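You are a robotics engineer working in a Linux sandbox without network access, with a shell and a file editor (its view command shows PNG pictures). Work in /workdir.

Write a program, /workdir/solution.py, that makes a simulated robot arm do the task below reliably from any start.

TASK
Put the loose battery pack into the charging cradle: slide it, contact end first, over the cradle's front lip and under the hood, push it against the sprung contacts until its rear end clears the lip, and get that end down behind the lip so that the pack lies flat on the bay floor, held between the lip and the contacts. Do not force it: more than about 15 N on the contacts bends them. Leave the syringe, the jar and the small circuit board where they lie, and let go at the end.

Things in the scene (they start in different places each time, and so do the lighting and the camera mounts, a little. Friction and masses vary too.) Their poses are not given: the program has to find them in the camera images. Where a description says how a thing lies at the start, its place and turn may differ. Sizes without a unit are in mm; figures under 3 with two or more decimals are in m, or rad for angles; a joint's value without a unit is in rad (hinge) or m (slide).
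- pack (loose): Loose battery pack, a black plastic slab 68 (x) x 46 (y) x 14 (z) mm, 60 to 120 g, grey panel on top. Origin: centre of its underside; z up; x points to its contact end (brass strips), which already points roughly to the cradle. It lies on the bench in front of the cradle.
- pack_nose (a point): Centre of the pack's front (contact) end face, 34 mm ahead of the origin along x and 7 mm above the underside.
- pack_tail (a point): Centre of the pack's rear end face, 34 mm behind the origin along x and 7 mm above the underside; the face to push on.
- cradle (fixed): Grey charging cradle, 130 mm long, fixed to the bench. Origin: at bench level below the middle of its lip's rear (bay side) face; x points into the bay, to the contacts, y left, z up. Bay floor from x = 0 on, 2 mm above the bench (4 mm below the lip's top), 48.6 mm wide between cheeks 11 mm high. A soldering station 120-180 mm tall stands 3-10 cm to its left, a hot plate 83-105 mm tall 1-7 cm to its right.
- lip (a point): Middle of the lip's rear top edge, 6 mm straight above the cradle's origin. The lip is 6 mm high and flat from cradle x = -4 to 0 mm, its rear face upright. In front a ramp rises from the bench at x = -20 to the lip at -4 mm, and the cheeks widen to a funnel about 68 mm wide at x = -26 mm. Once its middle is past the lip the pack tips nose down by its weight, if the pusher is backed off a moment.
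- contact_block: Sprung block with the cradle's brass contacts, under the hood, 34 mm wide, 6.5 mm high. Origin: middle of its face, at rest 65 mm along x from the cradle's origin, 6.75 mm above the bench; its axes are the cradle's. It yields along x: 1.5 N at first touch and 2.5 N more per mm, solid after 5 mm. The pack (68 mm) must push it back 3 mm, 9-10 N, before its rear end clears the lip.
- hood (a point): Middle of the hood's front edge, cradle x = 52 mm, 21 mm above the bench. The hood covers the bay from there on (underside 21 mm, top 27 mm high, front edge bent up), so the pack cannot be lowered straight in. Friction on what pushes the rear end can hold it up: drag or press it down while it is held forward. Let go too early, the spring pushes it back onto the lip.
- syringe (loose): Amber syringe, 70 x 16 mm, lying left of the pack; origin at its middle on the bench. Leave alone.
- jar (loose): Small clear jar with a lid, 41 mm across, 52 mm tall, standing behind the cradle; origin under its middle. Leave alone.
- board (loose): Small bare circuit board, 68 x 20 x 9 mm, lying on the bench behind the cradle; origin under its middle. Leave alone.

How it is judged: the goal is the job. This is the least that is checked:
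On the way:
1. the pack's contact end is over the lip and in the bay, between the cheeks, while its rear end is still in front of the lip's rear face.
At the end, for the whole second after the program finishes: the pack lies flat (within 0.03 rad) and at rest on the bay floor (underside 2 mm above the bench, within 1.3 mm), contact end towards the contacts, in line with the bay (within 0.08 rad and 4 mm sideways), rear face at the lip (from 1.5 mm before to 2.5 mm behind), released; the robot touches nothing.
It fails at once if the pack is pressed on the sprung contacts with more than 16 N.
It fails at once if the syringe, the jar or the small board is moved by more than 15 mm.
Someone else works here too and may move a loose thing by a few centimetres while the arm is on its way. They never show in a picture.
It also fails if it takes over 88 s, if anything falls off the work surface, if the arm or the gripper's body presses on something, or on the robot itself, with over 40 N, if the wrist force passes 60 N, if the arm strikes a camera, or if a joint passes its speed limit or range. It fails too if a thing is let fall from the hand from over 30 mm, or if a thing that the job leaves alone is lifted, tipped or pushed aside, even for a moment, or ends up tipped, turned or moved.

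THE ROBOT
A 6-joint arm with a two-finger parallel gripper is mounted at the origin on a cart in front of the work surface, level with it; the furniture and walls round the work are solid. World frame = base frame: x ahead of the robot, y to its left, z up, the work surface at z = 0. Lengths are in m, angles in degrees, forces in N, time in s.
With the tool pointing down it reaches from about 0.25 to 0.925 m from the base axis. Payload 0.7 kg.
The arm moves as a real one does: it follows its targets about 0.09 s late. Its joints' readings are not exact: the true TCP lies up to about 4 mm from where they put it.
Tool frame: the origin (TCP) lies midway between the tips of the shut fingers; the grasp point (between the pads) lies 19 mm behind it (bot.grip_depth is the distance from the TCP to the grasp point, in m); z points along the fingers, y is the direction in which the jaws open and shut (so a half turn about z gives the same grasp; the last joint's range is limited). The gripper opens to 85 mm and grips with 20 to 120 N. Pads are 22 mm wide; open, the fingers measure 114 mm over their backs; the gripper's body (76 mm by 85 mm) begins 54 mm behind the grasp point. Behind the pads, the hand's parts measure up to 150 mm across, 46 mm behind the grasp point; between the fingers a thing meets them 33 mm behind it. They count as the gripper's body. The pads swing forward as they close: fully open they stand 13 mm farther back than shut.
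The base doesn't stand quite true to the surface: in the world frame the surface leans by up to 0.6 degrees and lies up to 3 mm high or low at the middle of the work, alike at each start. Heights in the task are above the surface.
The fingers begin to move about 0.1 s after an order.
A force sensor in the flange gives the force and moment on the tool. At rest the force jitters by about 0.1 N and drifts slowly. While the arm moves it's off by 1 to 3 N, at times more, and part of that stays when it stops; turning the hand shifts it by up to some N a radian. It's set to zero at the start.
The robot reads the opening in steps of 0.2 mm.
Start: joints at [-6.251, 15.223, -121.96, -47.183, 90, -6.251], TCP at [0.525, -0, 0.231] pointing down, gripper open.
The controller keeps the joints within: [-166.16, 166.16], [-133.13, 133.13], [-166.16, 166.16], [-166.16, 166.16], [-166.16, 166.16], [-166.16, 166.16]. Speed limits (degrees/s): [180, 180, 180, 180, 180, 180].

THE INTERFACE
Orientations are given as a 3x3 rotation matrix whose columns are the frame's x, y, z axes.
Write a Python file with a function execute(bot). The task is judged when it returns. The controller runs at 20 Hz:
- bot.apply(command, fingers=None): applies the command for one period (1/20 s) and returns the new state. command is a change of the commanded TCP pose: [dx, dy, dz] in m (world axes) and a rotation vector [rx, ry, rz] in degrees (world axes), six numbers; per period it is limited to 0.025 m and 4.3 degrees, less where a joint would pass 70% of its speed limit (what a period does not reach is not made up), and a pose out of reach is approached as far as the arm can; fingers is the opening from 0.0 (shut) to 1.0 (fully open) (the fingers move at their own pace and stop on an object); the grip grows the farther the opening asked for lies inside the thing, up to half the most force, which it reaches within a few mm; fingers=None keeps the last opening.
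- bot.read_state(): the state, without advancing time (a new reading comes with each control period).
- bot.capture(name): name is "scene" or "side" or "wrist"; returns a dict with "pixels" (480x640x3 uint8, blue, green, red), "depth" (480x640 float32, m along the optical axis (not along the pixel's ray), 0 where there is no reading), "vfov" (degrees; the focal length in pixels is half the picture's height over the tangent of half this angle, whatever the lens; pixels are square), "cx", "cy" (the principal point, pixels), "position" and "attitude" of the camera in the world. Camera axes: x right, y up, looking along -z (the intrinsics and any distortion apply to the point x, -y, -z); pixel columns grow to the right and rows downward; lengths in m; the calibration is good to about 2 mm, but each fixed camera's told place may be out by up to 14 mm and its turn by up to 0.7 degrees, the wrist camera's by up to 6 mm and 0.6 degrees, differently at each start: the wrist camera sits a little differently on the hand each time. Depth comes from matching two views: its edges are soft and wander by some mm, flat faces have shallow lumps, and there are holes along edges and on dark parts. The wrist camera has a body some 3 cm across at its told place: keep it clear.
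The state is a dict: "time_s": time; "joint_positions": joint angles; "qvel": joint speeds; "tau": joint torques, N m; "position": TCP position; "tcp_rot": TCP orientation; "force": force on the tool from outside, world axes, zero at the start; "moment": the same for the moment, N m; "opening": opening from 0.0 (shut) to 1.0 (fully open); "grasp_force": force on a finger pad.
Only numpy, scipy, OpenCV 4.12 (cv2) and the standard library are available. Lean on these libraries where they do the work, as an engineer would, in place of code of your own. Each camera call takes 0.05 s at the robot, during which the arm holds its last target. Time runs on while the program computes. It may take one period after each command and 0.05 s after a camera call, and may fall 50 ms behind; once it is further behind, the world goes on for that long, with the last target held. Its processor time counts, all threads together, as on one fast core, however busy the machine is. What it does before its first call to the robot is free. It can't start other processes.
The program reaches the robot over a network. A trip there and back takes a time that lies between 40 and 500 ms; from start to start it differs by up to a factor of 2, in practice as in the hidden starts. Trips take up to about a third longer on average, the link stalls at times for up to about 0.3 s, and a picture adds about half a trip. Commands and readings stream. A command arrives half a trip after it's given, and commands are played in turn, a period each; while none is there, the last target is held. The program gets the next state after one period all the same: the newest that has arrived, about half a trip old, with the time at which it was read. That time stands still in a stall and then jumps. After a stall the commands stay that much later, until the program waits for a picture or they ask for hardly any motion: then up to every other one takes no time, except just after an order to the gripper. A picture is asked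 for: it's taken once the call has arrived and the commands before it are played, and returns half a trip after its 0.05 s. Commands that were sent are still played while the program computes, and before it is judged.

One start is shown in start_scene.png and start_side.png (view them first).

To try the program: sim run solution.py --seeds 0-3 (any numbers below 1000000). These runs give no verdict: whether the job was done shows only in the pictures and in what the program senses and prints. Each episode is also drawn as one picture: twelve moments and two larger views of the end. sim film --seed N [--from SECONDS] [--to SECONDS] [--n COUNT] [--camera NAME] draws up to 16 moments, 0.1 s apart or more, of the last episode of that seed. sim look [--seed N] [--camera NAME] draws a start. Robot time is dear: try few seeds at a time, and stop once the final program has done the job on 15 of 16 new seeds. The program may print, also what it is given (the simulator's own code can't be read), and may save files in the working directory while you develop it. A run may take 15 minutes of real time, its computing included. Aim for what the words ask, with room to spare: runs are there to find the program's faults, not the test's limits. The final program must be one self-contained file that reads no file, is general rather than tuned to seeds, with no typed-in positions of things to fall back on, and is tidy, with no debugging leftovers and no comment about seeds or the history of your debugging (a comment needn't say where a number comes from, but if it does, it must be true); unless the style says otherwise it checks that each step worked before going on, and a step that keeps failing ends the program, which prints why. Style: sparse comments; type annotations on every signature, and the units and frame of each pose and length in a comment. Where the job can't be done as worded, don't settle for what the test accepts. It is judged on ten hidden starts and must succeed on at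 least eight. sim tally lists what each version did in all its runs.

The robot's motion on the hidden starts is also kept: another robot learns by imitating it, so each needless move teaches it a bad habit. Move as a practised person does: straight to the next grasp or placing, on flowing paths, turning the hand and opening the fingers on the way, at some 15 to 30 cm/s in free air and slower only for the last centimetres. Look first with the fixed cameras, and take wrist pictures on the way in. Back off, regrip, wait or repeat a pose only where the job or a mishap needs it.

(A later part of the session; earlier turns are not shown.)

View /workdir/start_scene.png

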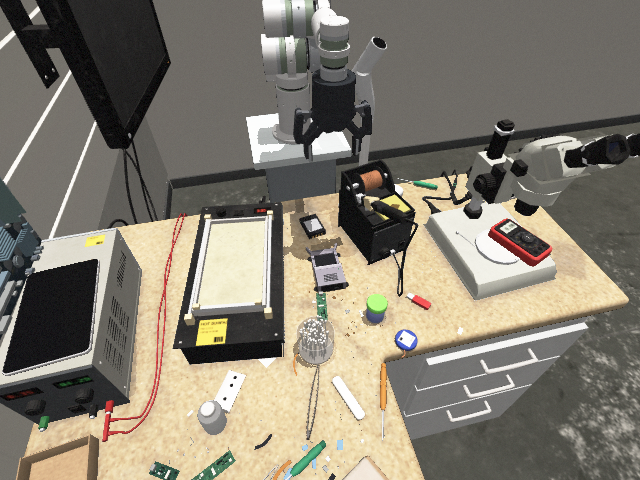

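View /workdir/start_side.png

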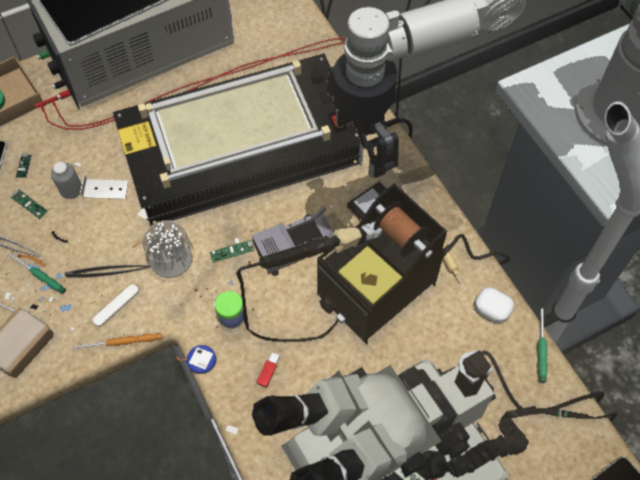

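```bash
cd /workdir; export OMP_NUM_THREADS=1 OPENBLAS_NUM_THREADS=1; cat > dev/t3.py <<'E'
import sys; sys.path.insert(0,'dev')
from rep import *
import glob
np.set_printoptions(precision=0,suppress=True,linewidth=200)
for f in ['data/d_78.pkl','data/d_59.pkl','data/c_33.pkl','data/c_21.pkl','data/d_66.pkl']:
    d,V=views(f); v,t0=V[1]
    cr=S.find_cradle(v,S.shift(.585,-.04,0),.06); p=S.find_pack(v,S.shift(.44,-.03,0),.06); th=S.obstacles(v,p,.21)
    g=S.choose_grip(p,cr,th); hover=p@g@S.shift(0,0,-.03); print(f)
    for wait in (0,.3,.6):
      for aside in (0,.03):
        path=S.sweep(t0,hover,.2,[S.to_world(hover,np.array([aside,0,-.11]))],wait)
        print(wait,aside,len(path),np.array([S.hand_room(t,.083,th) for t in path[::3]])*1e3)
    p2=S.find_pack(V[2][0],p,.06); th=np.vstack([th,S.obstacles(V[2][0],p2,.025)])
    a,b=d['shots'][2][1],d['shots'][3][1]
    T=[(S.pose(s['position'],s['tcp_rot']),s) for _,_,s in d['steps']]
    print('actual',min(S.hand_room(t,s['opening']*.085,th) for t,s in T[:b])*1e3)
    k=next(i for i,(t,s) in enumerate(T) if s['grasp_force']>10); h=np.linalg.inv(T[k][0])@p2
    print('pack',np.array([S.pack_room(t@h,th) for t,s in T[k:b]])*1e3)
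E
python3 dev/t3.py
```

```text
data/d_78.pkl
0 0 33 [64. 58. 46. 31.  7.  0.  0.  7. 14.  3.  3.]
0 0.03 33 [64. 58. 47. 30.  8. 10. 11. 18. 17.  7.  4.]
0.3 0 39 [64. 65. 66. 62. 51. 33. 11. 14. 10. 14. 14.  3.  3.]
0.3 0.03 39 [64. 65. 66. 63. 53. 35. 21. 28. 23. 21. 18.  7.  4.]
0.6 0 45 [64. 65. 67. 70. 74. 71. 59. 40. 22. 20. 11. 14. 14.  3.  3.]
0.6 0.03 45 [64. 65. 67. 70. 74. 72. 61. 45. 34. 35. 23. 21. 18.  7.  4.]
actual 3.727307543158531
pack [32. 32. 32. 32. 32. 32. 31. 31. 31. 32. 35. 39. 38. 35. 32. 31. 32. 34. 40. 36. 31. 27. 22. 17. 13. 10.]
data/d_59.pkl
0 0 33 [63. 57. 46. 29.  6.  8.  2. 11. 12. 12. 12.]
0 0.03 33 [63. 58. 47. 29. 13. 21. 16. 21. 19. 15. 12.]
0.3 0 39 [64. 64. 64. 59. 48. 32. 15. 18. 15. 15. 12. 12. 12.]
0.3 0.03 39 [64. 64. 64. 60. 51. 36. 26. 30. 26. 26. 19. 15. 12.]
0.6 0 45 [64. 64. 65. 67. 70. 67. 56. 38. 22. 21. 15. 15. 12. 12. 12.]
0.6 0.03 45 [64. 64. 65. 67. 70. 68. 59. 44. 35. 33. 26. 26. 19. 15. 12.]
actual 11.794012039899826
pack [39. 39. 39. 39. 39. 39. 39. 39. 39. 39. 40. 41. 43. 40. 36. 34. 33. 31. 28. 23. 19. 15.]
data/c_33.pkl
0 0 33 [64. 58. 46. 30.  8.  4.  0.  7. 14. 16. 16.]
0 0.03 33 [64. 58. 48. 30. 10. 16. 10. 18. 21. 19. 16.]
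0.3 0 39 [64. 64. 65. 60. 49. 31. 10. 15. 13. 15. 16. 16. 16.]
0.3 0.03 39 [64. 64. 65. 60. 51. 34. 21. 29. 24. 26. 22. 19. 16.]
0.6 0 45 [64. 64. 65. 67. 71. 68. 56. 37. 21. 20. 14. 15. 16. 16. 16.]
0.6 0.03 45 [64. 64. 65. 67. 71. 69. 58. 43. 34. 33. 24. 26. 22. 19. 16.]
actual 6.830205209553242
pack [14. 14. 14. 14. 14. 14. 14. 14. 13. 13. 13. 17. 20. 24. 25. 27. 28. 30. 32. 33. 30. 22. 18. 15.]
data/c_21.pkl
0 0 36 [65. 60. 50. 37. 17.  1.  9. 12. 16. 18. 18. 20.]
0 0.03 36 [65. 60. 52. 39. 20. 14. 18. 25. 25. 23. 21. 21.]
0.3 0 38 [65. 65. 65. 60. 48. 30. 11. 19. 14. 16. 19. 20. 21.]
0.3 0.03 39 [65. 65. 65. 61. 51. 35. 23. 32. 26. 27. 25. 23. 21.]
0.6 0 44 [65. 65. 66. 67. 70. 66. 56. 39. 30. 32. 19. 23. 21. 20. 21.]
0.6 0.03 45 [65. 65. 66. 67. 70. 68. 58. 46. 43. 46. 33. 34. 28. 23. 21.]
actual 6.24113529920578
pack [ 3.  3.  3.  3.  3.  3.  3.  3.  3.  4.  7. 13. 19. 28. 30. 29. 27. 26. 24. 23. 22. 23. 26. 28. 31. 31. 26. 22. 17. 14.]
data/d_66.pkl
0 0 35 [65. 60. 50. 35. 18. 22. 26. 27. 35. 42. 34. 27.]
0 0.03 35 [65. 61. 53. 38. 27. 34. 40. 40. 45. 42. 33. 27.]
0.3 0 38 [65. 65. 65. 60. 51. 35. 29. 39. 32. 40. 46. 34. 27.]
0.3 0.03 39 [65. 65. 65. 62. 54. 42. 41. 53. 46. 47. 39. 34. 27.]
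0.6 0 44 [65. 65. 66. 68. 70. 68. 59. 48. 48. 49. 41. 46. 44. 34. 27.]
0.6 0.03 45 [65. 65. 66. 68. 70. 70. 62. 56. 60. 62. 56. 40. 37. 34. 27.]
actual 7.428009994328022
pack [ 9.  9.  9.  9.  9.  9.  9.  9.  9. 10. 10. 10. 10. 11. 11. 11. 12. 14. 13. 13. 15. 15. 16. 17.]
```

```bash
cd /workdir; export OMP_NUM_THREADS=1 OPENBLAS_NUM_THREADS=1; cat > dev/t4.py <<'E'
import sys; sys.path.insert(0,'dev')
from rep import *
import glob,inspect,re
log=[]
exec(inspect.getsource(S.match).replace("        if score > best_score","        LOG.append((scores,score,row,column))\n        if score > best_score"),S.__dict__)
exec(inspect.getsource(S.peak).replace("    return float","    PK.append(int((np.abs(values-centre)<width).sum()))\n    return float"),S.__dict__)
exec(inspect.getsource(S.fit_edges).replace("    if min(agree","    AG.append([round(float(agree[g].mean()),2) for g in groups])\n    if min(agree"),S.__dict__)
def margin():
    L=S.LOG; b=max(L,key=lambda l:l[1]); M=np.max([l[0] for l in L],0); M[max(b[2]-10,0):b[2]+11,max(b[3]-10,0):b[3]+11]=-1; S.LOG=[]; return '%.2f/%.2f'%(b[1],M.max())
ups={'c_2':1.7,'c_33':1.7,'d_78':1.4,'d_59':1.7,'d_49':1.1,'d_66':1.3,'b_3':1.3}
for f in sorted(glob.glob('data/[bcd]_*.pkl')):
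    S.LOG=[];S.PK=[];S.AG=[]
    d,V=views(f); pk=S.PK[1:5]; c=d['shots'][0][2]
    r=S.match(S.View(c,S.pose(c['position'],c['attitude'])),S.cradle_relief,np.array([.59,0]),.34,range(-30,31,6),cell=.004); m1=margin()
    cr=S.find_cradle(V[1][0],r,.04); m2=margin(); p=S.find_pack(V[1][0],cr@S.shift(-.15,0,0),.11); m3=margin(); p2=S.find_pack(V[2][0],p,.06); m4=margin()
    S.fit_cradle(V[3][0],cr)
    n=f[5:-4]; u=''
    if n in ups:
        s=min((s for _,_,s in d['steps']),key=lambda s:abs(s['time_s']-ups[n])); u=round(np.linalg.norm(s['position']-p[:3,3])*1e3)
    print(n,m1,m2,m3,m4,pk,S.AG,((r-cr)[:2,3]*1e3).round(),u)
E
python3 dev/t4.py
```

```text
b_1 0.92/0.78 0.95/0.72 0.96/0.66 0.95/0.65 [1261, 2372, 609, 182] [[1.0, 0.33], [1.0, 0.95], [1.0, 1.0], [0.8, 0.74]] [11. -8.] 
b_3 0.92/0.77 0.96/0.62 0.97/0.64 0.95/0.70 [981, 2400, 546, 288] [[0.95, 0.33], [0.99, 1.0], [1.0, 1.0], [0.85, 0.87]] [ 0. -1.] 222
c_12 0.92/0.78 0.96/0.65 0.97/0.65 0.96/0.63 [870, 2117, 522, 254] [[1.0, 0.33], [1.0, 1.0], [1.0, 1.0], [0.88, 0.83]] [ 1. -0.] 
c_2 0.93/0.77 0.96/0.70 0.97/0.65 0.94/0.62 [1005, 2243, 591, 194] [[1.0, 1.0], [1.0, 1.0], [0.99, 0.97], [0.93, 0.97]] [-7.  1.] 183
c_21 0.92/0.79 0.73/0.28 0.96/0.68 0.95/0.63 [1059, 2327, 515, 166] [[1.0, 0.33], [1.0, 1.0], [1.0, 1.0], [0.7, 0.67]] [-2. -3.] 
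c_33 0.94/0.78 0.96/0.65 0.97/0.68 0.95/0.62 [1009, 2456, 569, 189] [[1.0, 0.33], [1.0, 1.0], [1.0, 1.0], [0.75, 0.71]] [-4. -2.] 211
d_111 0.91/0.76 0.95/0.68 0.96/0.67 0.96/0.63 [1069, 2635, 573, 204] [[1.0, 0.33], [1.0, 1.0], [1.0, 1.0], [0.75, 0.9]] [-9. -4.] 
d_47 0.90/0.77 0.96/0.60 0.96/0.62 0.97/0.64 [965, 2355, 588, 119] [[1.0, 0.55], [0.99, 1.0], [1.0, 1.0], [0.75, 0.49]] [-1. -6.] 
d_49 0.92/0.79 0.92/0.57 0.97/0.63 0.93/0.66 [1023, 2439, 512, 233] [[1.0, 0.33], [1.0, 1.0], [1.0, 1.0], [0.72, 0.72]] [-4.  4.] 207
d_59 0.93/0.74 0.97/0.62 0.97/0.67 0.90/0.59 [1002, 2192, 574, 150] [[1.0, 0.33], [1.0, 1.0], [1.0, 1.0], [0.72, 0.76]] [ -9. -13.] 186
d_66 0.90/0.80 0.83/0.37 0.96/0.64 0.87/0.56 [1324, 2408, 638, 166] [[1.0, 0.61], [1.0, 1.0], [1.0, 1.0], [0.82, 0.93]] [-8. -8.] 223
d_78 0.90/0.78 0.96/0.61 0.96/0.63 0.94/0.62 [785, 2097, 649, 230] [[1.0, 0.33], [1.0, 0.99], [1.0, 1.0], [0.95, 0.89]] [-10. -20.] 226
```

```bash
cd /workdir; cat > dev/src.py <<'E'
"""Put the battery pack into its charging cradle.

The lane between the soldering station and the hot plate is narrower than the hand, so the pack is
gripped end to end, brought in nose first over the lip and let go with its middle on the lip. The
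hand then leans back, which lifts the front finger over the hood, and the rear fingertip slides the
pack on to the contacts and drags its tail down behind the lip.

Lengths are in m, angles in degrees, forces in N, times in s. A pose is a 4x4 matrix from the frame
it names (tool, pack, cradle, camera) to the world, unless its comment says otherwise.
"""
from __future__ import annotations

from collections.abc import Callable, Iterable, Sequence
from itertools import product
from typing import Any

import cv2
import numpy as np
from scipy.interpolate import BPoly
from scipy.ndimage import gaussian_filter
from scipy.optimize import least_squares
from scipy.spatial import KDTree
from scipy.spatial.transform import Rotation, Slerp

cv2.setNumThreads(1)

Array = np.ndarray
Relief = Callable[[Array, Array], Array]

PERIOD = 0.05  # s
TRIES = 3
NEAREST, FARTHEST = 0.25, 0.925  # m, the arm's reach from its base

# Pack frame, m.
PACK_LENGTH, PACK_WIDTH, PACK_HEIGHT = 0.068, 0.046, 0.014
PANEL_REAR, PANEL_FRONT, PANEL_SIDE = -0.016, 0.024, 0.018
GRIP_HEIGHT, PUSH_HEIGHT = 0.007, 0.008  # of the fingertips

# Cradle frame, m.
BAY_SIDE, FLOOR_TOP, LIP_TOP, CHEEK_TOP, HOOD_FRONT = 0.0243, 0.002, 0.006, 0.011, 0.052
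LOOK_X, RELEASE_X = -0.056, -0.0005  # the pack's middle for lining up and when it is let go
SLIDE_Z = 0.009  # the pack's underside as it enters the funnel
TOUCH_X = -0.003  # the pack's tail when its nose meets the contacts

# Tool frame, m.
FULL_GAP, APPROACH_GAP, GRIP_GAP, RELEASE_GAP = 0.085, 0.081, 0.0665, 0.071
PAD_SIDE, PAD_LENGTH = 0.011, 0.0375
HOVER = 0.030  # back along the fingers from the grasp

ROOM, LEAST_ROOM = 0.010, 0.002  # m wanted, and needed, between the hand and other things
PUSH_LEAN = 17.0  # degrees
SPRING_PRELOAD, SPRING_RATE = 1.5, 2500.0  # N, N/m
CLEAR_TRAVEL, MOST_TRAVEL = 0.0038, 0.0043  # m the contacts are pushed back: as a rule, at most
HOLD_FORCE = 8.5  # N forward while the tail is dragged down


class Failure(Exception):
    """A step did not work; the message says why."""


# Geometry

def shift(x: float, y: float, z: float) -> Array:
    """Pure translation, m."""
    matrix = np.eye(4)
    matrix[:3, 3] = x, y, z
    return matrix


def pose(position: Array, rotation: Array) -> Array:
    matrix = shift(*position)
    matrix[:3, :3] = rotation
    return matrix


def turn(axis: str, degrees: float) -> Array:
    return pose(np.zeros(3), Rotation.from_euler(axis, degrees, degrees=True).as_matrix())


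def to_world(frame: Array, points: Array) -> Array:
    return points @ frame[:3, :3].T + frame[:3, 3]


def to_frame(frame: Array, points: Array) -> Array:
    return (points - frame[:3, 3]) @ frame[:3, :3]


def heading(frame: Array) -> float:
    """Turn of a frame's x axis about world z, degrees."""
    return float(np.degrees(np.arctan2(frame[1, 0], frame[0, 0])))


def tip_depth(gap: float) -> float:
    """Tool z of the fingertips at a jaw gap, m: the pads swing on links."""
    reach = np.sqrt(0.057**2 - (np.array([gap / 2, 0.0]) - 0.0053)**2)
    return float(reach[0] - reach[1])


REAR_TIP = shift(0, RELEASE_GAP / 2, tip_depth(RELEASE_GAP))  # the pushing edge, tool frame


def upright(roll: float = 0.0, lean: float = 0.0) -> Array:
    """Tool attitude in the pack's or the cradle's frame: jaws along x, camera on the right.

    The wrist is rolled to the right and leant back by the given degrees.
    """
    return turn("x", roll) @ turn("y", -lean) @ turn("z", -90) @ turn("x", 180)


def sweep(start: Array, goal: Array, speed: float, via: Sequence[Array] = (),
          wait: float = 0.0, turn_rate: float = 55.0) -> list[Array]:
    """Poses, one a period, on a Bezier curve with the control points `via` (world, m).

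    `speed` (m/s) and `turn_rate` (degrees/s) are means. Travel begins `wait` seconds after the
    turn does, or before it if `wait` is negative.
    """
    controls = np.array([start[:3, 3], *via, goal[:3, 3]])
    curve = BPoly(controls[:, None], [0, 1])(np.linspace(0, 1, 50))
    along = np.append(0, np.linalg.norm(np.diff(curve, axis=0), axis=1).cumsum())
    ends = Rotation.from_matrix([start[:3, :3], goal[:3, :3]])
    angle = np.degrees((ends[1] * ends[0].inv()).magnitude())
    travel = max(along[-1] / speed, np.sqrt(along[-1] / 0.15), 0.2)  # s
    turning = max(angle / turn_rate, np.sqrt(angle / 40), 0.8 * travel)  # s
    travel = max(travel, turning - wait)
    times = np.arange(min(wait, 0), wait + travel, PERIOD) + PERIOD
    shares = np.clip([(times - wait) / travel, times / turning], 0, 1)
    moved, turned = shares**2 * (3 - 2 * shares)
    positions = np.column_stack([np.interp(moved * along[-1], along, axis) for axis in curve.T])
    return [pose(*pair) for pair in zip(positions, Slerp([0, 1], ends)(turned).as_matrix())]


# Seeing

class View:
    """One picture, with its depth as world points (m) and the bench plane through them."""

    def __init__(self, shot: dict[str, Any], camera: Array, stride: int = 2) -> None:
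        depth = cv2.medianBlur(shot["depth"], 3)
        self.camera = camera
        self.pixels = shot["pixels"]
        self.focal = depth.shape[0] / 2 / np.tan(np.radians(shot["vfov"]) / 2)  # px
        self.centre = np.array([shot["cx"], shot["cy"]])  # px
        rows, columns = stride * np.array(np.nonzero(depth[::stride, ::stride]))
        rays = np.column_stack([(columns - self.centre[0]) / self.focal,
                                (self.centre[1] - rows) / self.focal, -np.ones(len(rows))])
        self.points = to_world(camera, rays * depth[rows, columns, None])
        nearest = cv2.erode(np.where(depth > 0, depth, 9), np.ones((7, 7), np.uint8))
        self.solid = (depth - nearest)[rows, columns] < 0.008  # not smeared behind an edge
        self.plane = self._fit_bench()  # z = a x + b y + c
        self.heights = self.points[:, 2] - self.points[:, :2] @ self.plane[:2] - self.plane[2]

    def _fit_bench(self) -> Array:
        points = self.points[::7]
        points = points[(np.abs(points[:, 2]) < 0.03) & (points[:, 0] > NEAREST)
                        & (np.hypot(points[:, 0], points[:, 1]) < FARTHEST)]
        plane = np.array([0, 0, peak(points[:, 2], 0.002)])
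        terms = np.column_stack([points[:, :2], np.ones(len(points))])
        for band in (0.005, 0.003, 0.0015, 0.001):
            near = np.abs(terms @ plane - points[:, 2]) < band
            plane = np.linalg.lstsq(terms[near], points[near, 2], rcond=None)[0]
        return plane

    def on_bench(self, place: Array, yaw: float) -> Array:
        """Pose lying on the bench at world x, y (m), turned by yaw degrees."""
        tilt = Rotation.from_rotvec([self.plane[1], -self.plane[0], 0]).as_matrix()
        return pose(np.append(place, place @ self.plane[:2] + self.plane[2]), tilt) @ turn("z", yaw)

    def project(self, points: Array) -> Array:
        """Pixel column and row of world points (m)."""
        seen = to_frame(self.camera, points)
        return self.centre + self.focal * seen[..., :2] * (1, -1) / -seen[..., 2:]


def peak(values: Array, width: float) -> float:
    """The commonest of some lengths, to within about `width` (m)."""
    if len(values) < 10:
        raise Failure("a picture has too few depth readings")
    counts, edges = np.histogram(values, np.arange(values.min(), values.max() + 2 * width, width / 2))
    centre = edges[np.convolve(counts, np.ones(3), "same").argmax()] + width / 4
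    for _ in range(3):
        centre = values[np.abs(values - centre) < width].mean()
    return float(centre)


def camera_error(view: View, tool: Array) -> Array:
    """How far the wrist camera misplaces the fully open pads, tool frame, m."""
    x, y, z = to_frame(tool, view.points).T
    pad_top = tip_depth(FULL_GAP) - PAD_LENGTH
    on_pad = (np.abs(x) < 0.02) & (np.abs(z - pad_top - PAD_LENGTH / 2) < 0.012)
    faces = [peak(y[on_pad & (np.abs(y - side * FULL_GAP / 2) < 0.01)], 0.0006) for side in (-1, 1)]
    if abs(faces[1] - faces[0] - FULL_GAP) > 0.003:
        raise Failure("the wrist camera does not see the open fingers")
    behind_face = (y > faces[1] + 0.001) & (y < faces[1] + 0.0055)
    flank = peak(x[on_pad & behind_face], 0.0006)
    on_top = behind_face & (x < flank - 0.002) & (x > flank - 0.02) & (np.abs(z - pad_top) < 0.008)
    return np.array([flank - PAD_SIDE, np.mean(faces), peak(z[on_top], 0.0006) - pad_top])


def pack_relief(x: Array, y: Array) -> Array:
    """Height of the pack and a rim of bench round it at pack x, y (m); NaN elsewhere."""
    outside = np.maximum(np.abs(x) - PACK_LENGTH / 2, np.abs(y) - PACK_WIDTH / 2)
    return np.select([outside < 0, outside < 0.006], [PACK_HEIGHT, 0], np.nan)


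def cradle_relief(x: Array, y: Array) -> Array:
    """Height of the cradle and a rim of bench round it at cradle x, y (m); NaN elsewhere."""
    inner = np.interp(x, [-0.026, -0.004], [0.034, BAY_SIDE])
    outer = np.interp(x, [-0.026, -0.004], [0.038, 0.0305])
    floor = np.interp(x, [-0.020, -0.004, 0, 0.0001], [0, LIP_TOP, LIP_TOP, FLOOR_TOP])
    side = np.abs(y)
    return np.select([(x < -0.032) | (x > 0.112) | (side > 0.042),
                      (x < -0.026) | (x > 0.105) | (side > outer), x > HOOD_FRONT, side > inner],
                     [np.nan, 0, 0.025, CHEEK_TOP], floor)


def match(view: View, relief: Relief, centre: Array, radius: float, yaws: Iterable[float],
          least: float, cell: float = 0.002) -> Array | None:
    """Pose at which a relief best fits the picture's heights; None if it scores under `least` of 1.

    The search covers `radius` (m) round `centre` (world x, y, m) and the given yaws (degrees).
    """
    grid_x, grid_y = np.mgrid[-0.12:0.12:cell, -0.12:0.12:cell]
    half = int(np.hypot(grid_x, grid_y)[np.isfinite(relief(grid_x, grid_y))].max() / cell)
    steps = int(radius / cell)
    size = 2 * (steps + half) + 1
    index = np.rint((view.points[:, :2] - centre) / cell).astype(int) + size // 2
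    keep = ((index >= 0) & (index < size)).all(1) & (view.heights > -0.01) & (view.heights < 0.04)
    flat = index[keep] @ (size, 1)
    count = np.bincount(flat, minlength=size**2)
    heights = np.bincount(flat, view.heights[keep], size**2) / np.maximum(count, 1)
    heights, known = (image.reshape(size, size).astype(np.float32) for image in (heights, count > 0))
    grid_x, grid_y = np.mgrid[-half:half + 1, -half:half + 1] * cell
    best_score, best = least, None
    for yaw in yaws:
        cos, sin = np.cos(np.radians(yaw)), np.sin(np.radians(yaw))
        model = relief(cos * grid_x + sin * grid_y, cos * grid_y - sin * grid_x).astype(np.float32)
        mask = np.isfinite(model).astype(np.float32)
        model = cv2.GaussianBlur(np.nan_to_num(model), (0, 0), 0.7) * mask
        shared, seen, expected = (cv2.matchTemplate(image, kernel, cv2.TM_CCORR) for image, kernel
                                  in ((heights, model), (heights**2, mask), (known, model**2)))
        scores = (2 * shared - seen) / (expected + 0.01 * np.sum(model**2))
        _, score, _, (column, row) = cv2.minMaxLoc(scores)
        if score > best_score:
            best_score = score
            best = view.on_bench(centre + (np.array([row, column]) - steps) * cell, yaw)
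    return best


def fit_edges(view: View, guess: Array, edges: Array) -> Array:
    """Refine a pose in its own x, y and yaw on the colour picture; unchanged if the edges do not show.

    Each edge is a start and an end (that frame, m), runs along x or y and is brighter on its left.
    """
    samples, step = 40, 0.0001  # along each edge; m across it
    grey = np.log(cv2.cvtColor(view.pixels, cv2.COLOR_BGR2GRAY).astype(np.float32) + 15)
    points = np.linspace(edges[:, 0], edges[:, 1], samples, axis=1).reshape(-1, 3)
    normals = np.sign(np.cross((0, 0, 1), edges[:, 1] - edges[:, 0])).repeat(samples, axis=0)
    levers = np.cross(points, normals)[:, 2]
    groups = [normals[:, axis] != 0 for axis in (0, 1)]

    def contrast(frame: Array, reach: int) -> Array:
        offsets = np.arange(-reach, reach + 1)[:, None] * step
        pixels = view.project(to_world(frame, points[:, None] + normals[:, None] * offsets))
        profiles = cv2.remap(grey, pixels.astype(np.float32), None, cv2.INTER_LINEAR,
                             borderMode=cv2.BORDER_REPLICATE)
        return gaussian_filter(profiles.reshape(len(edges), samples, -1), (0, 1, 4), order=(0, 0, 1),
                               mode="nearest").reshape(len(points), -1)

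    # Every pose within 6 mm and 6 degrees is scored, since shadows make false edges.
    votes = np.sqrt(contrast(guess, 120).clip(0))
    yaws, slides = np.radians(np.arange(-6, 6.1, 0.5)), np.arange(-60, 61, 2)
    scores = []
    for axis, group in enumerate(groups):
        turned = np.rint(np.outer(yaws, levers[group]) / step)[..., None]
        across = (120 + turned + np.outer(normals[group, axis], slides)).astype(int)
        scores.append(np.take_along_axis(votes[None, group], across, 2).sum(1))
    best = np.argmax(scores[0].max(1) + scores[1].max(1))
    x, y = (slides[score[best].argmax()] * step for score in scores)
    frame = guess @ shift(x, y, 0) @ turn("z", np.degrees(yaws[best]))

    # Unknowns: x, y, yaw, and how far blur spreads the bright sides.
    slopes = contrast(frame, 20)[:, 6:-6]
    found, clear = (slopes.argmax(1) - slopes.shape[1] // 2) * step, slopes.max(1) > 0.008
    terms = np.column_stack([normals[:, :2], levers, np.ones(len(points))])
    move = least_squares(lambda change: np.append((terms @ change - found) * clear, change[3]) / 0.0002,
                         np.zeros(4), x_scale=(0.001, 0.001, 0.05, 0.001), loss="soft_l1").x
    agree = clear & (np.abs(terms @ move - found) < 0.0004)
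    if min(agree[group].mean() for group in groups) < 0.25:
        print('EDGES FAILED', len(edges)) #DBG
        return guess
    return frame @ shift(move[0], move[1], 0) @ turn("z", np.degrees(move[2]))


def fit_pack(view: View, guess: Array) -> Array:
    """The pack's pose from its grey panel, given a guess good to a few mm."""
    x, y, z = to_frame(guess, view.points).T
    top = z[(x > PANEL_REAR) & (x < PANEL_FRONT) & (np.abs(y) < PANEL_SIDE - 0.003)
            & (np.abs(z - PACK_HEIGHT) < 0.008)]
    if len(top) < 30:
        raise Failure("the pack is not where it should be")
    corners = np.column_stack([[PANEL_REAR, PANEL_FRONT, PANEL_FRONT, PANEL_REAR],
                               PANEL_SIDE * np.array([-1, -1, 1, 1]), np.full(4, PACK_HEIGHT)])
    return fit_edges(view, guess @ shift(0, 0, np.median(top) - PACK_HEIGHT),
                     np.stack([corners, np.roll(corners, -1, axis=0)], axis=1))


def fit_cradle(view: View, guess: Array) -> Array:
    """The cradle's pose from the outline of its dark floor, given a guess good to a few mm."""
    x, y, z = to_frame(guess, view.points).T
    floor = z[(x > 0.006) & (x < 0.030) & (np.abs(y) < 0.017) & (np.abs(z - FLOOR_TOP) < 0.006)]
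    rise = np.median(floor) - FLOOR_TOP if len(floor) > 20 else 0.0
    eye_x, eye_y, _ = to_frame(guess, view.camera[:3, 3])
    lip = LIP_TOP if eye_x < 0 else FLOOR_TOP
    edges = [[[0, -0.02, lip], [0, 0.02, lip]]]
    for side, height in product((1, -1), (CHEEK_TOP, FLOOR_TOP)):
        if height == CHEEK_TOP or side * eye_y < BAY_SIDE - 0.02:
            edges.append([[end, side * BAY_SIDE, height] for end in (0.003, 0.047)[::side]])
    return fit_edges(view, guess @ shift(0, 0, rise), np.array(edges))


def find_pack(view: View, near: Array, radius: float) -> Array:
    """The pack's pose on the bench, within `radius` (m) of the pose `near`."""
    rough = match(view, pack_relief, near[:2, 3], radius, heading(near) + np.arange(-42, 43, 6), 0.72)
    if rough is None:
        raise Failure("the pack is not to be seen")
    return fit_pack(view, rough)


def find_cradle(scene: View, wrist: View) -> Array:
    """The cradle's pose: roughly from the scene picture, then closely from the wrist picture."""
    ahead = np.array([(NEAREST + FARTHEST) / 2, 0.0])  # world x, y, m
    yaws = range(-30, 31, 6)
    rough = match(scene, cradle_relief, ahead, (FARTHEST - NEAREST) / 2, yaws, 0.7, cell=0.004)
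    if rough is not None:
        rough = match(wrist, cradle_relief, rough[:2, 3], 0.04, heading(rough) + np.arange(-6, 7, 3), 0.5)
    if rough is None:
        print('CRADLE FALLBACK') #DBG
        rough = match(wrist, cradle_relief, wrist.camera[:2, 3], 0.16, yaws, 0.72)
    if rough is None:
        raise Failure("the cradle is not to be seen")
    return fit_cradle(wrist, rough)


# Keeping clear

def obstacles(view: View, pack: Array, ceiling: float) -> Array:
    """The tops of all things but the pack, up to `ceiling` (m) above the bench: world points, m."""
    x, y, z = to_frame(pack, view.points).T
    is_pack = (np.abs(x) < PACK_LENGTH / 2 + 0.004) & (np.abs(y) < PACK_WIDTH / 2 + 0.004) & (z < 0.02)
    points = view.points[view.solid & ~is_pack & (view.heights > 0.006) & (view.heights < ceiling)]
    points = points[np.argsort(-points[:, 2])]
    cells = np.rint(points[:, :2] / 0.003).astype(int) @ (10000, 1)
    tops = points[np.unique(cells, return_index=True)[1]]
    # Stray readings have no close neighbours.
    spread = KDTree(points, balanced_tree=False).query(tops, k=7)[0][:, -1]
    return tops[spread < 6 * np.linalg.norm(tops - view.camera[:3, 3], axis=1) / view.focal]


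def distance(frame: Array, shafts: Array, points: Array) -> float:
    """Least distance (m) from world points to shafts: boxes without end along the frame's -z.

    A shaft is its middle x, y, its half sizes along x, y, and its end's z (that frame, m). Reaching
    upwards without end, it meets a thing's top whenever it meets the thing.
    """
    points = points[np.abs(points[:, :2] - frame[:2, 3]).max(1) < 0.16]
    x, y, z = to_frame(frame, points).T.astype(np.float32)
    mid_x, mid_y, half_x, half_y, end = shafts.T[..., None].astype(np.float32)
    gaps = (np.abs(x - mid_x) - half_x, np.abs(y - mid_y) - half_y, z - end)
    return float(np.sqrt(sum(np.maximum(gap, 0)**2 for gap in gaps).min(initial=1)))


def hand_room(tool: Array, gap: float, points: Array) -> float:
    """Least distance (m) from the hand, open by `gap` (m), to world points."""
    return distance(tool, np.array([
        [0, gap / 2 + 0.006, PAD_SIDE, 0.006, tip_depth(gap)],  # fingers
        [0, -gap / 2 - 0.006, PAD_SIDE, 0.006, tip_depth(gap)],
        [0, 0, 0.014, 0.054 + gap / 4, -0.055],  # knuckles
        [0, 0, 0.020, 0.055, -0.052],  # inner links
        [0, 0, 0.038, 0.043, -0.073],  # body
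        [0.070, -0.015, 0.019, 0.019, -0.125],  # camera
    ]), points)


def pack_room(pack: Array, points: Array) -> float:
    """Least distance (m) from the pack to world points."""
    return distance(pack @ turn("x", 180), np.array([[0, 0, PACK_LENGTH / 2, PACK_WIDTH / 2, 0]]), points)


def squeeze(rooms: Iterable[float]) -> float:
    """Cost of passing things at the given distances (m)."""
    return sum(max(0.0, 1 - room / ROOM)**2 for room in rooms)


def roomiest(paths: Iterable[list[Array]], room: Callable[[Array], float]) -> list[Array]:
    """The path that best trades its duration against `room`, the distance (m) kept at a tool pose."""
    best_cost, best = np.inf, []
    for path in paths:
        cost = 0.4 * len(path) * PERIOD
        if cost < best_cost:
            cost += squeeze(map(room, path[1::2]))
        if cost < best_cost:
            best_cost, best = cost, path
    return best


def choose_grip(pack: Array, cradle: Array, points: Array) -> Array:
    """Tool pose in the pack's frame: as upright and central as the things round it allow."""
    tall = points[points[:, 2] > cradle[2, 3] + 0.035]
    best_cost, best, best_room = np.inf, np.eye(4), 0.0
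    for roll, aside in product((0, 5, -5, 10, -10, 15, -15, 20, -20), (0, -0.007, 0.007)):
        cost = 0.015 * abs(roll) + 8 * abs(aside)
        if cost < best_cost:
            grip = shift(0, aside, GRIP_HEIGHT) @ upright(roll) @ shift(0, 0, -tip_depth(PACK_LENGTH))
            rooms = [hand_room(pack @ grip, APPROACH_GAP, points),
                     hand_room(cradle @ shift(LOOK_X, 0, SLIDE_Z) @ grip, GRIP_GAP, tall),
                     hand_room(cradle @ shift(RELEASE_X, 0, LIP_TOP) @ grip, RELEASE_GAP, tall)]
            if cost + squeeze(rooms) < best_cost and min(rooms) > 0:
                best_cost, best, best_room = cost + squeeze(rooms), grip, min(rooms)
    if best_room < LEAST_ROOM:
        raise Failure("there is no room for the hand round the pack")
    return best


# Moving

class Arm:
    """Streams tool poses to the robot and keeps its newest state."""

    def __init__(self, bot: Any) -> None:
        self.bot = bot
        self.state = bot.read_state()
        self.target = self.tool  # the last commanded tool pose
        self.told_mount = self.true_mount = np.eye(4)  # wrist camera poses in the tool frame

    @property
    def tool(self) -> Array:
        return pose(self.state["position"], self.state["tcp_rot"])

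    @property
    def time(self) -> float:
        return self.state["time_s"]

    @property
    def gap(self) -> float:
        """Between the pads, m."""
        return self.state["opening"] * FULL_GAP

    @property
    def holds_pack(self) -> bool:
        return self.state["grasp_force"] > 10 and abs(self.gap - PACK_LENGTH) < 0.003

    def step(self, target: Array, gap: float | None = None) -> None:
        """Command a tool pose and a jaw gap (m) for one period."""
        spin = Rotation.from_matrix(target[:3, :3] @ self.target[:3, :3].T).as_rotvec(degrees=True)
        self.state = self.bot.apply(np.append(target[:3, 3] - self.target[:3, 3], spin),
                                    None if gap is None else gap / FULL_GAP)
        self.target = target

    def follow(self, path: Sequence[Array], gap: float | None = None, limit: float = np.inf) -> bool:
        """Play tool poses; stop and return False if the force changes by `limit` (N)."""
        before = self.state["force"]
        for target in path:
            self.step(target, gap)
            if np.linalg.norm(self.state["force"] - before) > limit:
                return False
        return True

    def set_gap(self, gap: float, done: Callable[[], bool]) -> bool:
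        """Order a jaw gap (m) and wait a while for `done`."""
        deadline = self.time + 1.5
        self.step(self.target, gap)
        while not done() and self.time < deadline:
            self.step(self.target)
        return done()

    def settle(self, goal: Array, frame: Array, tolerance: Sequence[float]) -> bool:
        """Wait until the tool is at the pose `goal`, within `tolerance` (m along the frame's axes).

        The arm gives way where it touches something, so an error left at rest is steered out.
        """
        deadline = self.time + 2.0
        while self.time < deadline:
            error = goal[:3, 3] - self.state["position"]
            if np.all(np.abs(error @ frame[:3, :3]) < tolerance):
                return True
            at_rest = np.abs(self.state["qvel"]).max() < 1.0
            self.step(shift(*0.06 * error) @ self.target if at_rest else self.target)
        return False

    def first_look(self) -> View:
        """Wrist picture at rest with the fingers fully open; it also calibrates the camera."""
        shot = self.bot.capture("wrist")
        told = pose(shot["position"], shot["attitude"])
        self.told_mount = np.linalg.inv(self.tool) @ told
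        self.true_mount = shift(*-camera_error(View(shot, told, stride=1), self.tool)) @ self.told_mount
        return View(shot, self.tool @ self.true_mount)

    def look(self) -> tuple[View, Array]:
        """Wrist picture and the tool pose at which it was taken."""
        shot = self.bot.capture("wrist")
        self.state = self.bot.read_state()
        tool = pose(shot["position"], shot["attitude"]) @ np.linalg.inv(self.told_mount)
        return View(shot, tool @ self.true_mount), tool


class Loader:
    """Finds the pack, picks it up and leaves it on the cradle's lip, nose in the bay."""

    def __init__(self, arm: Arm) -> None:
        self.arm = arm
        shot = arm.bot.capture("scene")
        view = arm.first_look()
        self.cradle = find_cradle(View(shot, pose(shot["position"], shot["attitude"])), view)
        self.pack = find_pack(view, self.cradle @ shift(-0.15, 0, 0), 0.11)
        self.things = obstacles(view, self.pack, arm.target[2, 3] - 0.02)  # world points, m
        self.grip = choose_grip(self.pack, self.cradle, self.things)  # tool pose in the pack's frame
        print('cradle', self.cradle[:3,3], heading(self.cradle)) #DBG

    def holding(self, x: float, z: float) -> Array:
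        """Tool pose with the middle of the held pack's underside at cradle x, z (m)."""
        return self.cradle @ shift(x, 0, z) @ self.grip

    def entry(self) -> tuple[float, float]:
        """The pack's z before the cradle, and the x of its middle from which it may go lower.

        Both are in the cradle's frame, m; they keep the pack over anything that lies in the way.
        """
        x, y, z = to_frame(self.cradle, self.things).T
        in_way = ((x > LOOK_X - PACK_LENGTH / 2 - 0.02) & (x < -0.034)
                  & (np.abs(y) < PACK_WIDTH / 2 + 0.008) & (z < 0.03))
        if in_way.sum() < 3:
            return SLIDE_Z, LOOK_X
        return z[in_way].max() + ROOM, min(x[in_way].max() + PACK_LENGTH / 2 + 0.016, RELEASE_X)

    def approach(self) -> None:
        hover = self.pack @ self.grip @ shift(0, 0, -HOVER)
        paths = (sweep(self.arm.target, hover, 0.2, [to_world(hover, np.array([aside, 0, -0.11]))], wait)
                 for wait, aside in product((0.0, 0.3, 0.6), (0.0, 0.03, -0.03)))
        path = roomiest(paths, lambda tool: hand_room(tool, FULL_GAP, self.things) - 0.004)
        print('pack',self.pack[:3,3],heading(self.pack),'grip',self.grip[1,3],self.grip[1,2].round(2),'path',len(path),min(hand_room(tool, FULL_GAP, self.things) for tool in path)) #DBG
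        self.arm.follow(path, APPROACH_GAP)

    def pick(self) -> None:
        arm = self.arm
        for _ in range(TRIES):
            view, _ = arm.look()
            self.pack = find_pack(view, self.pack, 0.06)
            self.cradle[2, 3] = view.on_bench(self.cradle[:2, 3], 0)[2, 3]
            self.things = np.vstack([self.things, obstacles(view, self.pack, 0.025)])
            self.grip = choose_grip(self.pack, self.cradle, self.things)
            grasp = self.pack @ self.grip
            hover = grasp @ shift(0, 0, -HOVER)
            print('pack',self.pack[:3,3],heading(self.pack),'grip',self.grip[1,3],self.grip[1,2].round(2),hand_room(grasp,APPROACH_GAP,self.things)) #DBG
            if arm.follow(sweep(arm.target, grasp, 0.055, [hover[:3, 3]] * 2), limit=12):
                for gap in (0.074, 0.070, 0.069, 0.068, 0.0673):  # m; the pads meet the pack gently
                    arm.step(grasp, gap)
                if arm.set_gap(GRIP_GAP, lambda: arm.holds_pack):
                    return
            arm.follow(sweep(arm.target, hover, 0.06), APPROACH_GAP)
        raise Failure("the fingers do not get hold of the pack")

    def carry(self) -> None:
        start, height = self.arm.target, self.entry()[0]
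        goal = self.holding(LOOK_X, height)
        run_in = min(0.03, np.linalg.norm(goal[:2, 3] - start[:2, 3]) / 3)  # m
        held = np.linalg.inv(self.grip)

        def arc(lift: float) -> list[Array]:
            via = [start[:3, 3] + (0, 0, lift), self.holding(LOOK_X - run_in, height + lift - 0.018)[:3, 3]]
            return sweep(start, goal, 0.17, via, wait=-0.2)

        def room(tool: Array) -> float:
            return min(hand_room(tool, GRIP_GAP, self.things), pack_room(tool @ held, self.things))

        print('entry',self.entry()) #DBG
        self.arm.follow(roomiest(map(arc, (0.025, 0.045, 0.065)), room))

    def line_up(self) -> None:
        """Measure the held pack and the bay in one picture."""
        view, tool = self.arm.look()
        if not self.arm.holds_pack:
            raise Failure("the pack has slipped from the fingers")
        g0,c0=self.grip,self.cradle #DBG
        self.grip = np.linalg.inv(fit_pack(view, tool @ np.linalg.inv(self.grip))) @ tool
        self.cradle = fit_cradle(view, self.cradle)
        print('in hand',(g0@np.linalg.inv(self.grip))[:3,3]*1e3,'cradle change',to_frame(c0,self.cradle[:3,3])*1e3,heading(self.cradle)-heading(c0)) #DBG

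    def slide_in(self) -> bool:
        arm = self.arm
        height, low_from = self.entry()
        if low_from > LOOK_X:  # too late for the funnel: line up over the cheeks instead
            over_bay = self.holding(low_from, CHEEK_TOP + 0.003)
            arm.follow(sweep(arm.target, over_bay, 0.07, [self.holding(low_from, height)[:3, 3]] * 2))
            arm.settle(over_bay, self.cradle, (0.0015, 0.0006, 0.002))
        goal = self.holding(RELEASE_X, LIP_TOP + 0.0005)
        speed = min(0.05, np.linalg.norm(goal[:3, 3] - arm.target[:3, 3]) / 0.4)  # m/s
        return (arm.follow(sweep(arm.target, goal, speed), limit=14)
                and arm.settle(goal, self.cradle, (0.0012, 0.003, 0.002)))

    def place(self) -> None:
        arm = self.arm
        for _ in range(TRIES):
            self.line_up()
            if self.slide_in():
                print('placed',to_frame(self.cradle,(arm.tool@np.linalg.inv(self.grip))[:3,3])*1e3) #DBG
                if not arm.set_gap(RELEASE_GAP, lambda: arm.gap > RELEASE_GAP - 0.002):
                    raise Failure("the fingers do not open")
                return
            height = self.entry()[0]
            arm.follow(sweep(arm.target, self.holding(LOOK_X, height), 0.06,
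                             [arm.target[:3, 3] + (0, 0, height)]))
        raise Failure("the pack keeps catching on the cradle")


class Pusher:
    """Pushes the pack home from the lip with the rear fingertip. Places are in the cradle's frame, m."""

    def __init__(self, arm: Arm, cradle: Array) -> None:
        self.arm = arm
        self.cradle = cradle
        self.touch_x = TOUCH_X - 0.0015  # moved up to where the finger feels the contacts

    def tool_at(self, tip: Array) -> Array:
        """Tool pose, leaning back, with the fingertip's edge at `tip`."""
        return self.cradle @ shift(*tip) @ upright(lean=PUSH_LEAN) @ np.linalg.inv(REAR_TIP)

    def tip_of(self, tool: Array) -> Array:
        return to_frame(self.cradle, (tool @ REAR_TIP)[:3, 3])

    def slide_under_hood(self) -> None:
        goal = self.tool_at(np.array([TOUCH_X - 0.002, 0, LIP_TOP + PUSH_HEIGHT]))
        path = sweep(self.arm.target @ REAR_TIP, goal @ REAR_TIP, 0.035, wait=0.6, turn_rate=18)
        if not self.arm.follow([tip @ np.linalg.inv(REAR_TIP) for tip in path], limit=10):
            self.withdraw()
            raise Failure("the pack jams on its way to the contacts")

    def press_home(self, fall: float, feel: bool) -> None:
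        """Push the tail past the lip and drag it down by `fall` (m).

        Friction on the lip and cheeks adds to the push, so the load on the contacts is judged by
        their travel from the first touch, which is found anew if `feel` is set.
        """
        arm = self.arm
        aim = self.tip_of(arm.target)
        unloaded = arm.state["force"]  # N, world
        began = last_reading = arm.time
        wanted, top, hooked = CLEAR_TRAVEL, None, False
        while arm.time < began + 5:
            x, _, z = self.tip_of(arm.tool)
            push = 2 * arm.state["grasp_force"]  # N; the reading is half of what a lone pad bears
            if push < 1 and top is None:
                unloaded = 0.7 * unloaded + 0.3 * arm.state["force"]
            _, side, down = (arm.state["force"] - unloaded) @ self.cradle[:3, :3]
            if feel and top is None and push < 7:
                touch = x - max(push - SPRING_PRELOAD, 0) / SPRING_RATE
                self.touch_x = float(np.clip(touch, self.touch_x, TOUCH_X + 0.0015))
            travel = x - self.touch_x
            if top is None and travel > -TOUCH_X:
                top = z
            drop = 0.0 if top is None else top - z
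            hooked = hooked or (drop > 0.0008 and down < 4)
            landed = top is not None and drop > fall - 0.0007 and down > 2.5
            jammed = push > 13.5 + 0.5 * np.hypot(side, down)
            print('  %.2f cmd %.2f %.2f %.2f at %.2f %.2f c %.2f drop %.2f push %.2f down %.2f side %.2f'%(arm.time,*aim*1e3,x*1e3,z*1e3,travel*1e3,drop*1e3,push,down,side),hooked) #DBG
            if landed or jammed or z < LIP_TOP + 0.0015:
                return
            if arm.time > last_reading:  # the finger waits while the link stalls
                if travel > CLEAR_TRAVEL - 0.0002:
                    wanted = min(wanted + 0.0006 * PERIOD, MOST_TRAVEL)
                short = (HOLD_FORCE - push) / SPRING_RATE if hooked else wanted - travel
                velocity = np.array([short / 0.45, 0.0006 * (side - np.clip(side, -1, 1)),
                                     0.0006 * max(down - 7, 0)])  # m/s
                if travel > 0.0012 and down < (3 if top is None else 5):
                    velocity[2] = -max((fall - 0.0003 - drop) / 0.45, 0.002)
                aim = aim + np.clip(velocity, -0.007, 0.008) * PERIOD
                # However late the readings are, aim no farther ahead than the arm gives way.
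                aim[0] = min(aim[0], self.touch_x + wanted + 0.00025 * push)
            last_reading = arm.time
            arm.step(self.tool_at(aim))

    def withdraw(self) -> None:
        """Let go by opening the fingers, which does not drag the tail up again, and rise clear."""
        x, y, z = self.tip_of(self.arm.target)
        via = self.tool_at(np.array([x - 0.006, y, z]))[:3, 3]
        self.arm.follow(sweep(self.arm.target, self.tool_at(np.array([x - 0.008, y, 0.05])), 0.1, [via]),
                        FULL_GAP)

    def tail_rise(self) -> float:
        """How far the pack's tail stands above the bay floor, m."""
        view, _ = self.arm.look()
        x, y, z = to_frame(self.cradle, view.points).T
        in_bay = (np.abs(y) < 0.017) & (z < 0.03)
        rear_x, middle_x = 0.011, 0.035
        rear, middle = (peak(view.heights[in_bay & (np.abs(x - at) < 0.007)], 0.001) - FLOOR_TOP - PACK_HEIGHT
                        for at in (rear_x, middle_x))
        print('heights', rear*1e3, middle*1e3, 'touch', self.touch_x) #DBG
        if min(rear, middle) < -0.0015 or max(rear, middle) > 0.0055:
            raise Failure("the pack does not lie in the bay")
        return rear * PACK_LENGTH / (PACK_LENGTH - rear_x)

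    def seat(self) -> None:
        arm = self.arm
        self.slide_under_hood()
        fall = LIP_TOP - FLOOR_TOP
        for attempt in range(TRIES):
            if attempt:
                behind = self.tool_at(np.array([TOUCH_X - 0.005, 0, FLOOR_TOP + fall + PUSH_HEIGHT + 0.001]))
                arm.follow(sweep(arm.target, behind, 0.05), RELEASE_GAP)
                arm.settle(behind, self.cradle, (0.001, 0.002, 0.001))
            self.press_home(fall, feel=attempt == 0)
            self.withdraw()
            fall = min(self.tail_rise(), LIP_TOP - FLOOR_TOP)
            if fall < 0.001:
                return
        raise Failure("the pack's tail does not stay down behind the lip")


def execute(bot: Any) -> None:
    try:
        arm = Arm(bot)
        loader = Loader(arm)
        loader.approach()
        loader.pick()
        loader.carry()
        loader.place()
        Pusher(arm, loader.cradle).seat()
    except Failure as failure:
        print(f"Stopped: {failure}.")
    else:
        print("The pack lies flat in the cradle.")
E
dev/go.sh 66,56,41 e; python3 dev/plot.py data/e_*.pkl;  awk '/^seed 66: /{p=1} /^seed 56: /{p=0} p&&/ cmd /' dev/e_*.txt | awk 'NR%2'
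```

View /workdir/pics/a.png

```text
seed 66: ran (13.46 s, 0.16 s of it while the program computed)
  peaks (forces smoothed over 0.04 s; joint_speed as a share of its limit): {'wrist_N': 17.43, 'joint_speed': 0.41}; upsets: ['pack was moved 17 mm at 1.4 s']
  printed:
    cradle [ 0.6221 -0.0642 -0.002 ] 6.517218767875816
    pack [ 0.4444 -0.058  -0.0012] -6.0671704044966255 grip 0.007 -0.0 path 35 0.015926038846373558
    pack [ 0.455  -0.0726  0.0012] -6.002076110060372 grip 0.0063458416687596254 -0.09 0.008670981973409653
    entry (0.009, -0.056)
    in hand [ 0.0953 -0.0862  0.1114] cradle change [-0.4894 -1.0626 -0.6719] 0.18604358879540062
    placed [-1.4516  0.055   7.0625]
    heights 0.16567247818244715 0.3522857143167558 touch -0.0032097379709266423
    The pack lies flat in the cradle.
seed 56: ran (12.12 s, 0.16 s of it while the program computed)
  peaks (forces smoothed over 0.04 s; joint_speed as a share of its limit): {'wrist_N': 12.7, 'joint_speed': 0.4}
  printed:
    cradle [ 0.6147 -0.0249 -0.0006] 3.7603613685278336
    pack [ 0.4312 -0.0196 -0.0006] 5.75225229315302 grip -2.0409762250175425e-34 -0.0 path 31 0.01693630777299404
    pack [ 0.43   -0.0196  0.0015] 5.768780859331494 grip -2.0409762250175425e-34 -0.0 0.021054474636912346
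    entry (np.float64(0.026691309751264915), np.float64(-0.03582418650894896))
    in hand [-0.0788 -0.063   0.204 ] cradle change [-1.8598  0.0491 -0.4246] 0.012014055754300035
    placed [-0.4753 -0.0248  7.0307]
    heights 0.05606942390944114 0.2132337971239226 touch -0.002865783501185399
    The pack lies flat in the cradle.
seed 41: ran (13.5 s, 0.15 s of it while the program computed)
  peaks (forces smoothed over 0.04 s; joint_speed as a share of its limit): {'wrist_N': 16.97, 'joint_speed': 0.4}; upsets: ['pack was moved 15 mm at 1.2 s']
  printed:
    cradle [ 0.6341 -0.0139 -0.0022] 5.2762641950800475
    pack [ 0.465  -0.0571  0.0001] 6.241770517764809 grip -2.0409762250175425e-34 -0.0 path 31 0.018117183819413185
    pack [ 0.4681 -0.07    0.0008] 6.101943386705057 grip 0.0063458416687596254 -0.09 0.011817842721939087
    entry (0.009, -0.056)
    in hand [-0.0258 -0.8016  0.3999] cradle change [1.4525 0.8818 0.0325] -0.1593581900504919
    placed [-1.6637 -0.0883  7.0543]
    heights 0.17925288840023312 0.19130161032231835 touch -0.0031125795984158263
    The pack lies flat in the cradle.
seed 41 drawn, picture: /workdir/pics/film_25_41.png
seed 56 drawn, picture: /workdir/pics/film_25_56.png
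seed 66 drawn, picture: /workdir/pics/film_25_66.png
3 run
      8.38 cmd -5.00 0.00 14.00 at -7.70 14.77 c -3.20 drop 0.00 push 0.45 down 0.00 side 0.00 False
      8.43 cmd -4.60 0.00 14.00 at -6.13 14.71 c -1.63 drop 0.00 push 0.47 down -0.17 side -0.21 False
      8.58 cmd -4.20 0.00 14.00 at -4.65 14.59 c -0.15 drop 0.00 push 0.61 down 0.54 side 0.68 False
      8.68 cmd -3.40 0.00 14.00 at -4.49 14.58 c 0.00 drop 0.00 push 0.65 down 0.26 side 0.13 False
      8.78 cmd -2.60 0.00 14.00 at -4.04 14.66 c 0.00 drop 0.00 push 0.41 down -0.21 side -0.24 False
      8.88 cmd -1.80 0.00 14.00 at -3.21 14.60 c 0.00 drop 0.00 push 0.69 down 0.08 side -0.05 False
      8.95 cmd -1.01 0.00 14.00 at -2.88 14.47 c 0.33 drop 0.00 push 2.51 down 1.48 side 0.04 False
      8.95 cmd -0.62 0.00 14.00 at -2.88 14.47 c 0.33 drop 0.00 push 2.51 down 1.48 side 0.04 False
      8.95 cmd -0.62 0.00 14.00 at -2.88 14.47 c 0.33 drop 0.00 push 2.51 down 1.48 side 0.04 False
      9.28 cmd -0.33 0.09 14.00 at -2.05 14.32 c 1.16 drop 0.00 push 7.09 down 6.03 side 3.87 False
      9.38 cmd 0.26 0.28 14.00 at -1.81 14.30 c 1.40 drop 0.00 push 8.22 down 6.31 side 5.13 False
      9.47 cmd 0.78 0.56 14.01 at -1.66 14.28 c 1.55 drop 0.00 push 9.02 down 7.66 side 5.78 False
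      9.58 cmd 1.27 0.87 14.05 at -1.50 14.26 c 1.71 drop 0.00 push 9.76 down 7.59 side 6.66 False
      9.68 cmd 1.72 1.24 14.08 at -1.23 14.23 c 1.98 drop 0.00 push 11.02 down 8.14 side 8.42 False
      9.78 cmd 2.11 1.70 14.16 at -1.01 14.21 c 2.20 drop 0.00 push 11.96 down 8.57 side 8.90 False
      9.86 cmd 2.46 2.19 14.25 at -0.83 14.19 c 2.38 drop 0.00 push 12.60 down 8.98 side 9.06 False
      9.98 cmd 2.73 2.63 14.38 at -0.26 14.13 c 2.95 drop 0.00 push 13.08 down 9.76 side 6.28 False
      10.07 cmd 2.90 2.93 14.56 at -0.05 14.12 c 3.16 drop 0.00 push 13.22 down 9.29 side 5.36 False
      10.18 cmd 3.03 3.15 14.68 at 0.19 14.11 c 3.40 drop 0.01 push 13.07 down 8.19 side 3.68 False
      10.27 cmd 3.11 3.31 14.73 at 0.32 14.09 c 3.53 drop 0.03 push 12.58 down 7.36 side 3.01 False
      10.38 cmd 3.16 3.40 14.74 at 0.40 13.77 c 3.61 drop 0.35 push 7.37 down 0.71 side 0.01 False
      10.47 cmd 2.52 3.40 14.04 at 0.43 13.61 c 3.64 drop 0.51 push 8.25 down 0.88 side 0.15 False
      10.58 cmd 2.58 3.40 13.34 at 0.41 13.51 c 3.62 drop 0.60 push 8.05 down 0.74 side -0.11 False
      10.68 cmd 2.56 3.40 12.68 at 0.23 12.92 c 3.44 drop 1.20 push 5.71 down 0.79 side -1.32 True
      10.78 cmd 1.95 3.38 12.17 at 0.13 12.19 c 3.34 drop 1.93 push 5.52 down 0.85 side -1.33 True
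      10.88 cmd 2.16 3.37 11.83 at 0.06 11.44 c 3.27 drop 2.68 push 5.68 down 0.74 side -1.12 True
      10.98 cmd 2.29 3.35 11.62 at 0.03 11.01 c 3.24 drop 3.10 push 6.19 down 0.93 side -1.43 True
      11.08 cmd 2.22 3.32 11.42 at -0.04 10.63 c 3.17 drop 3.49 push 5.50 down 0.55 side -1.77 True
      11.18 cmd 2.08 3.27 11.22 at -0.07 10.42 c 3.14 drop 3.70 push 5.32 down 1.57 side -1.83 True
      11.28 cmd 2.22 3.23 11.02 at -0.03 10.39 c 3.18 drop 3.73 push 6.37 down 2.26 side -1.53 True
```

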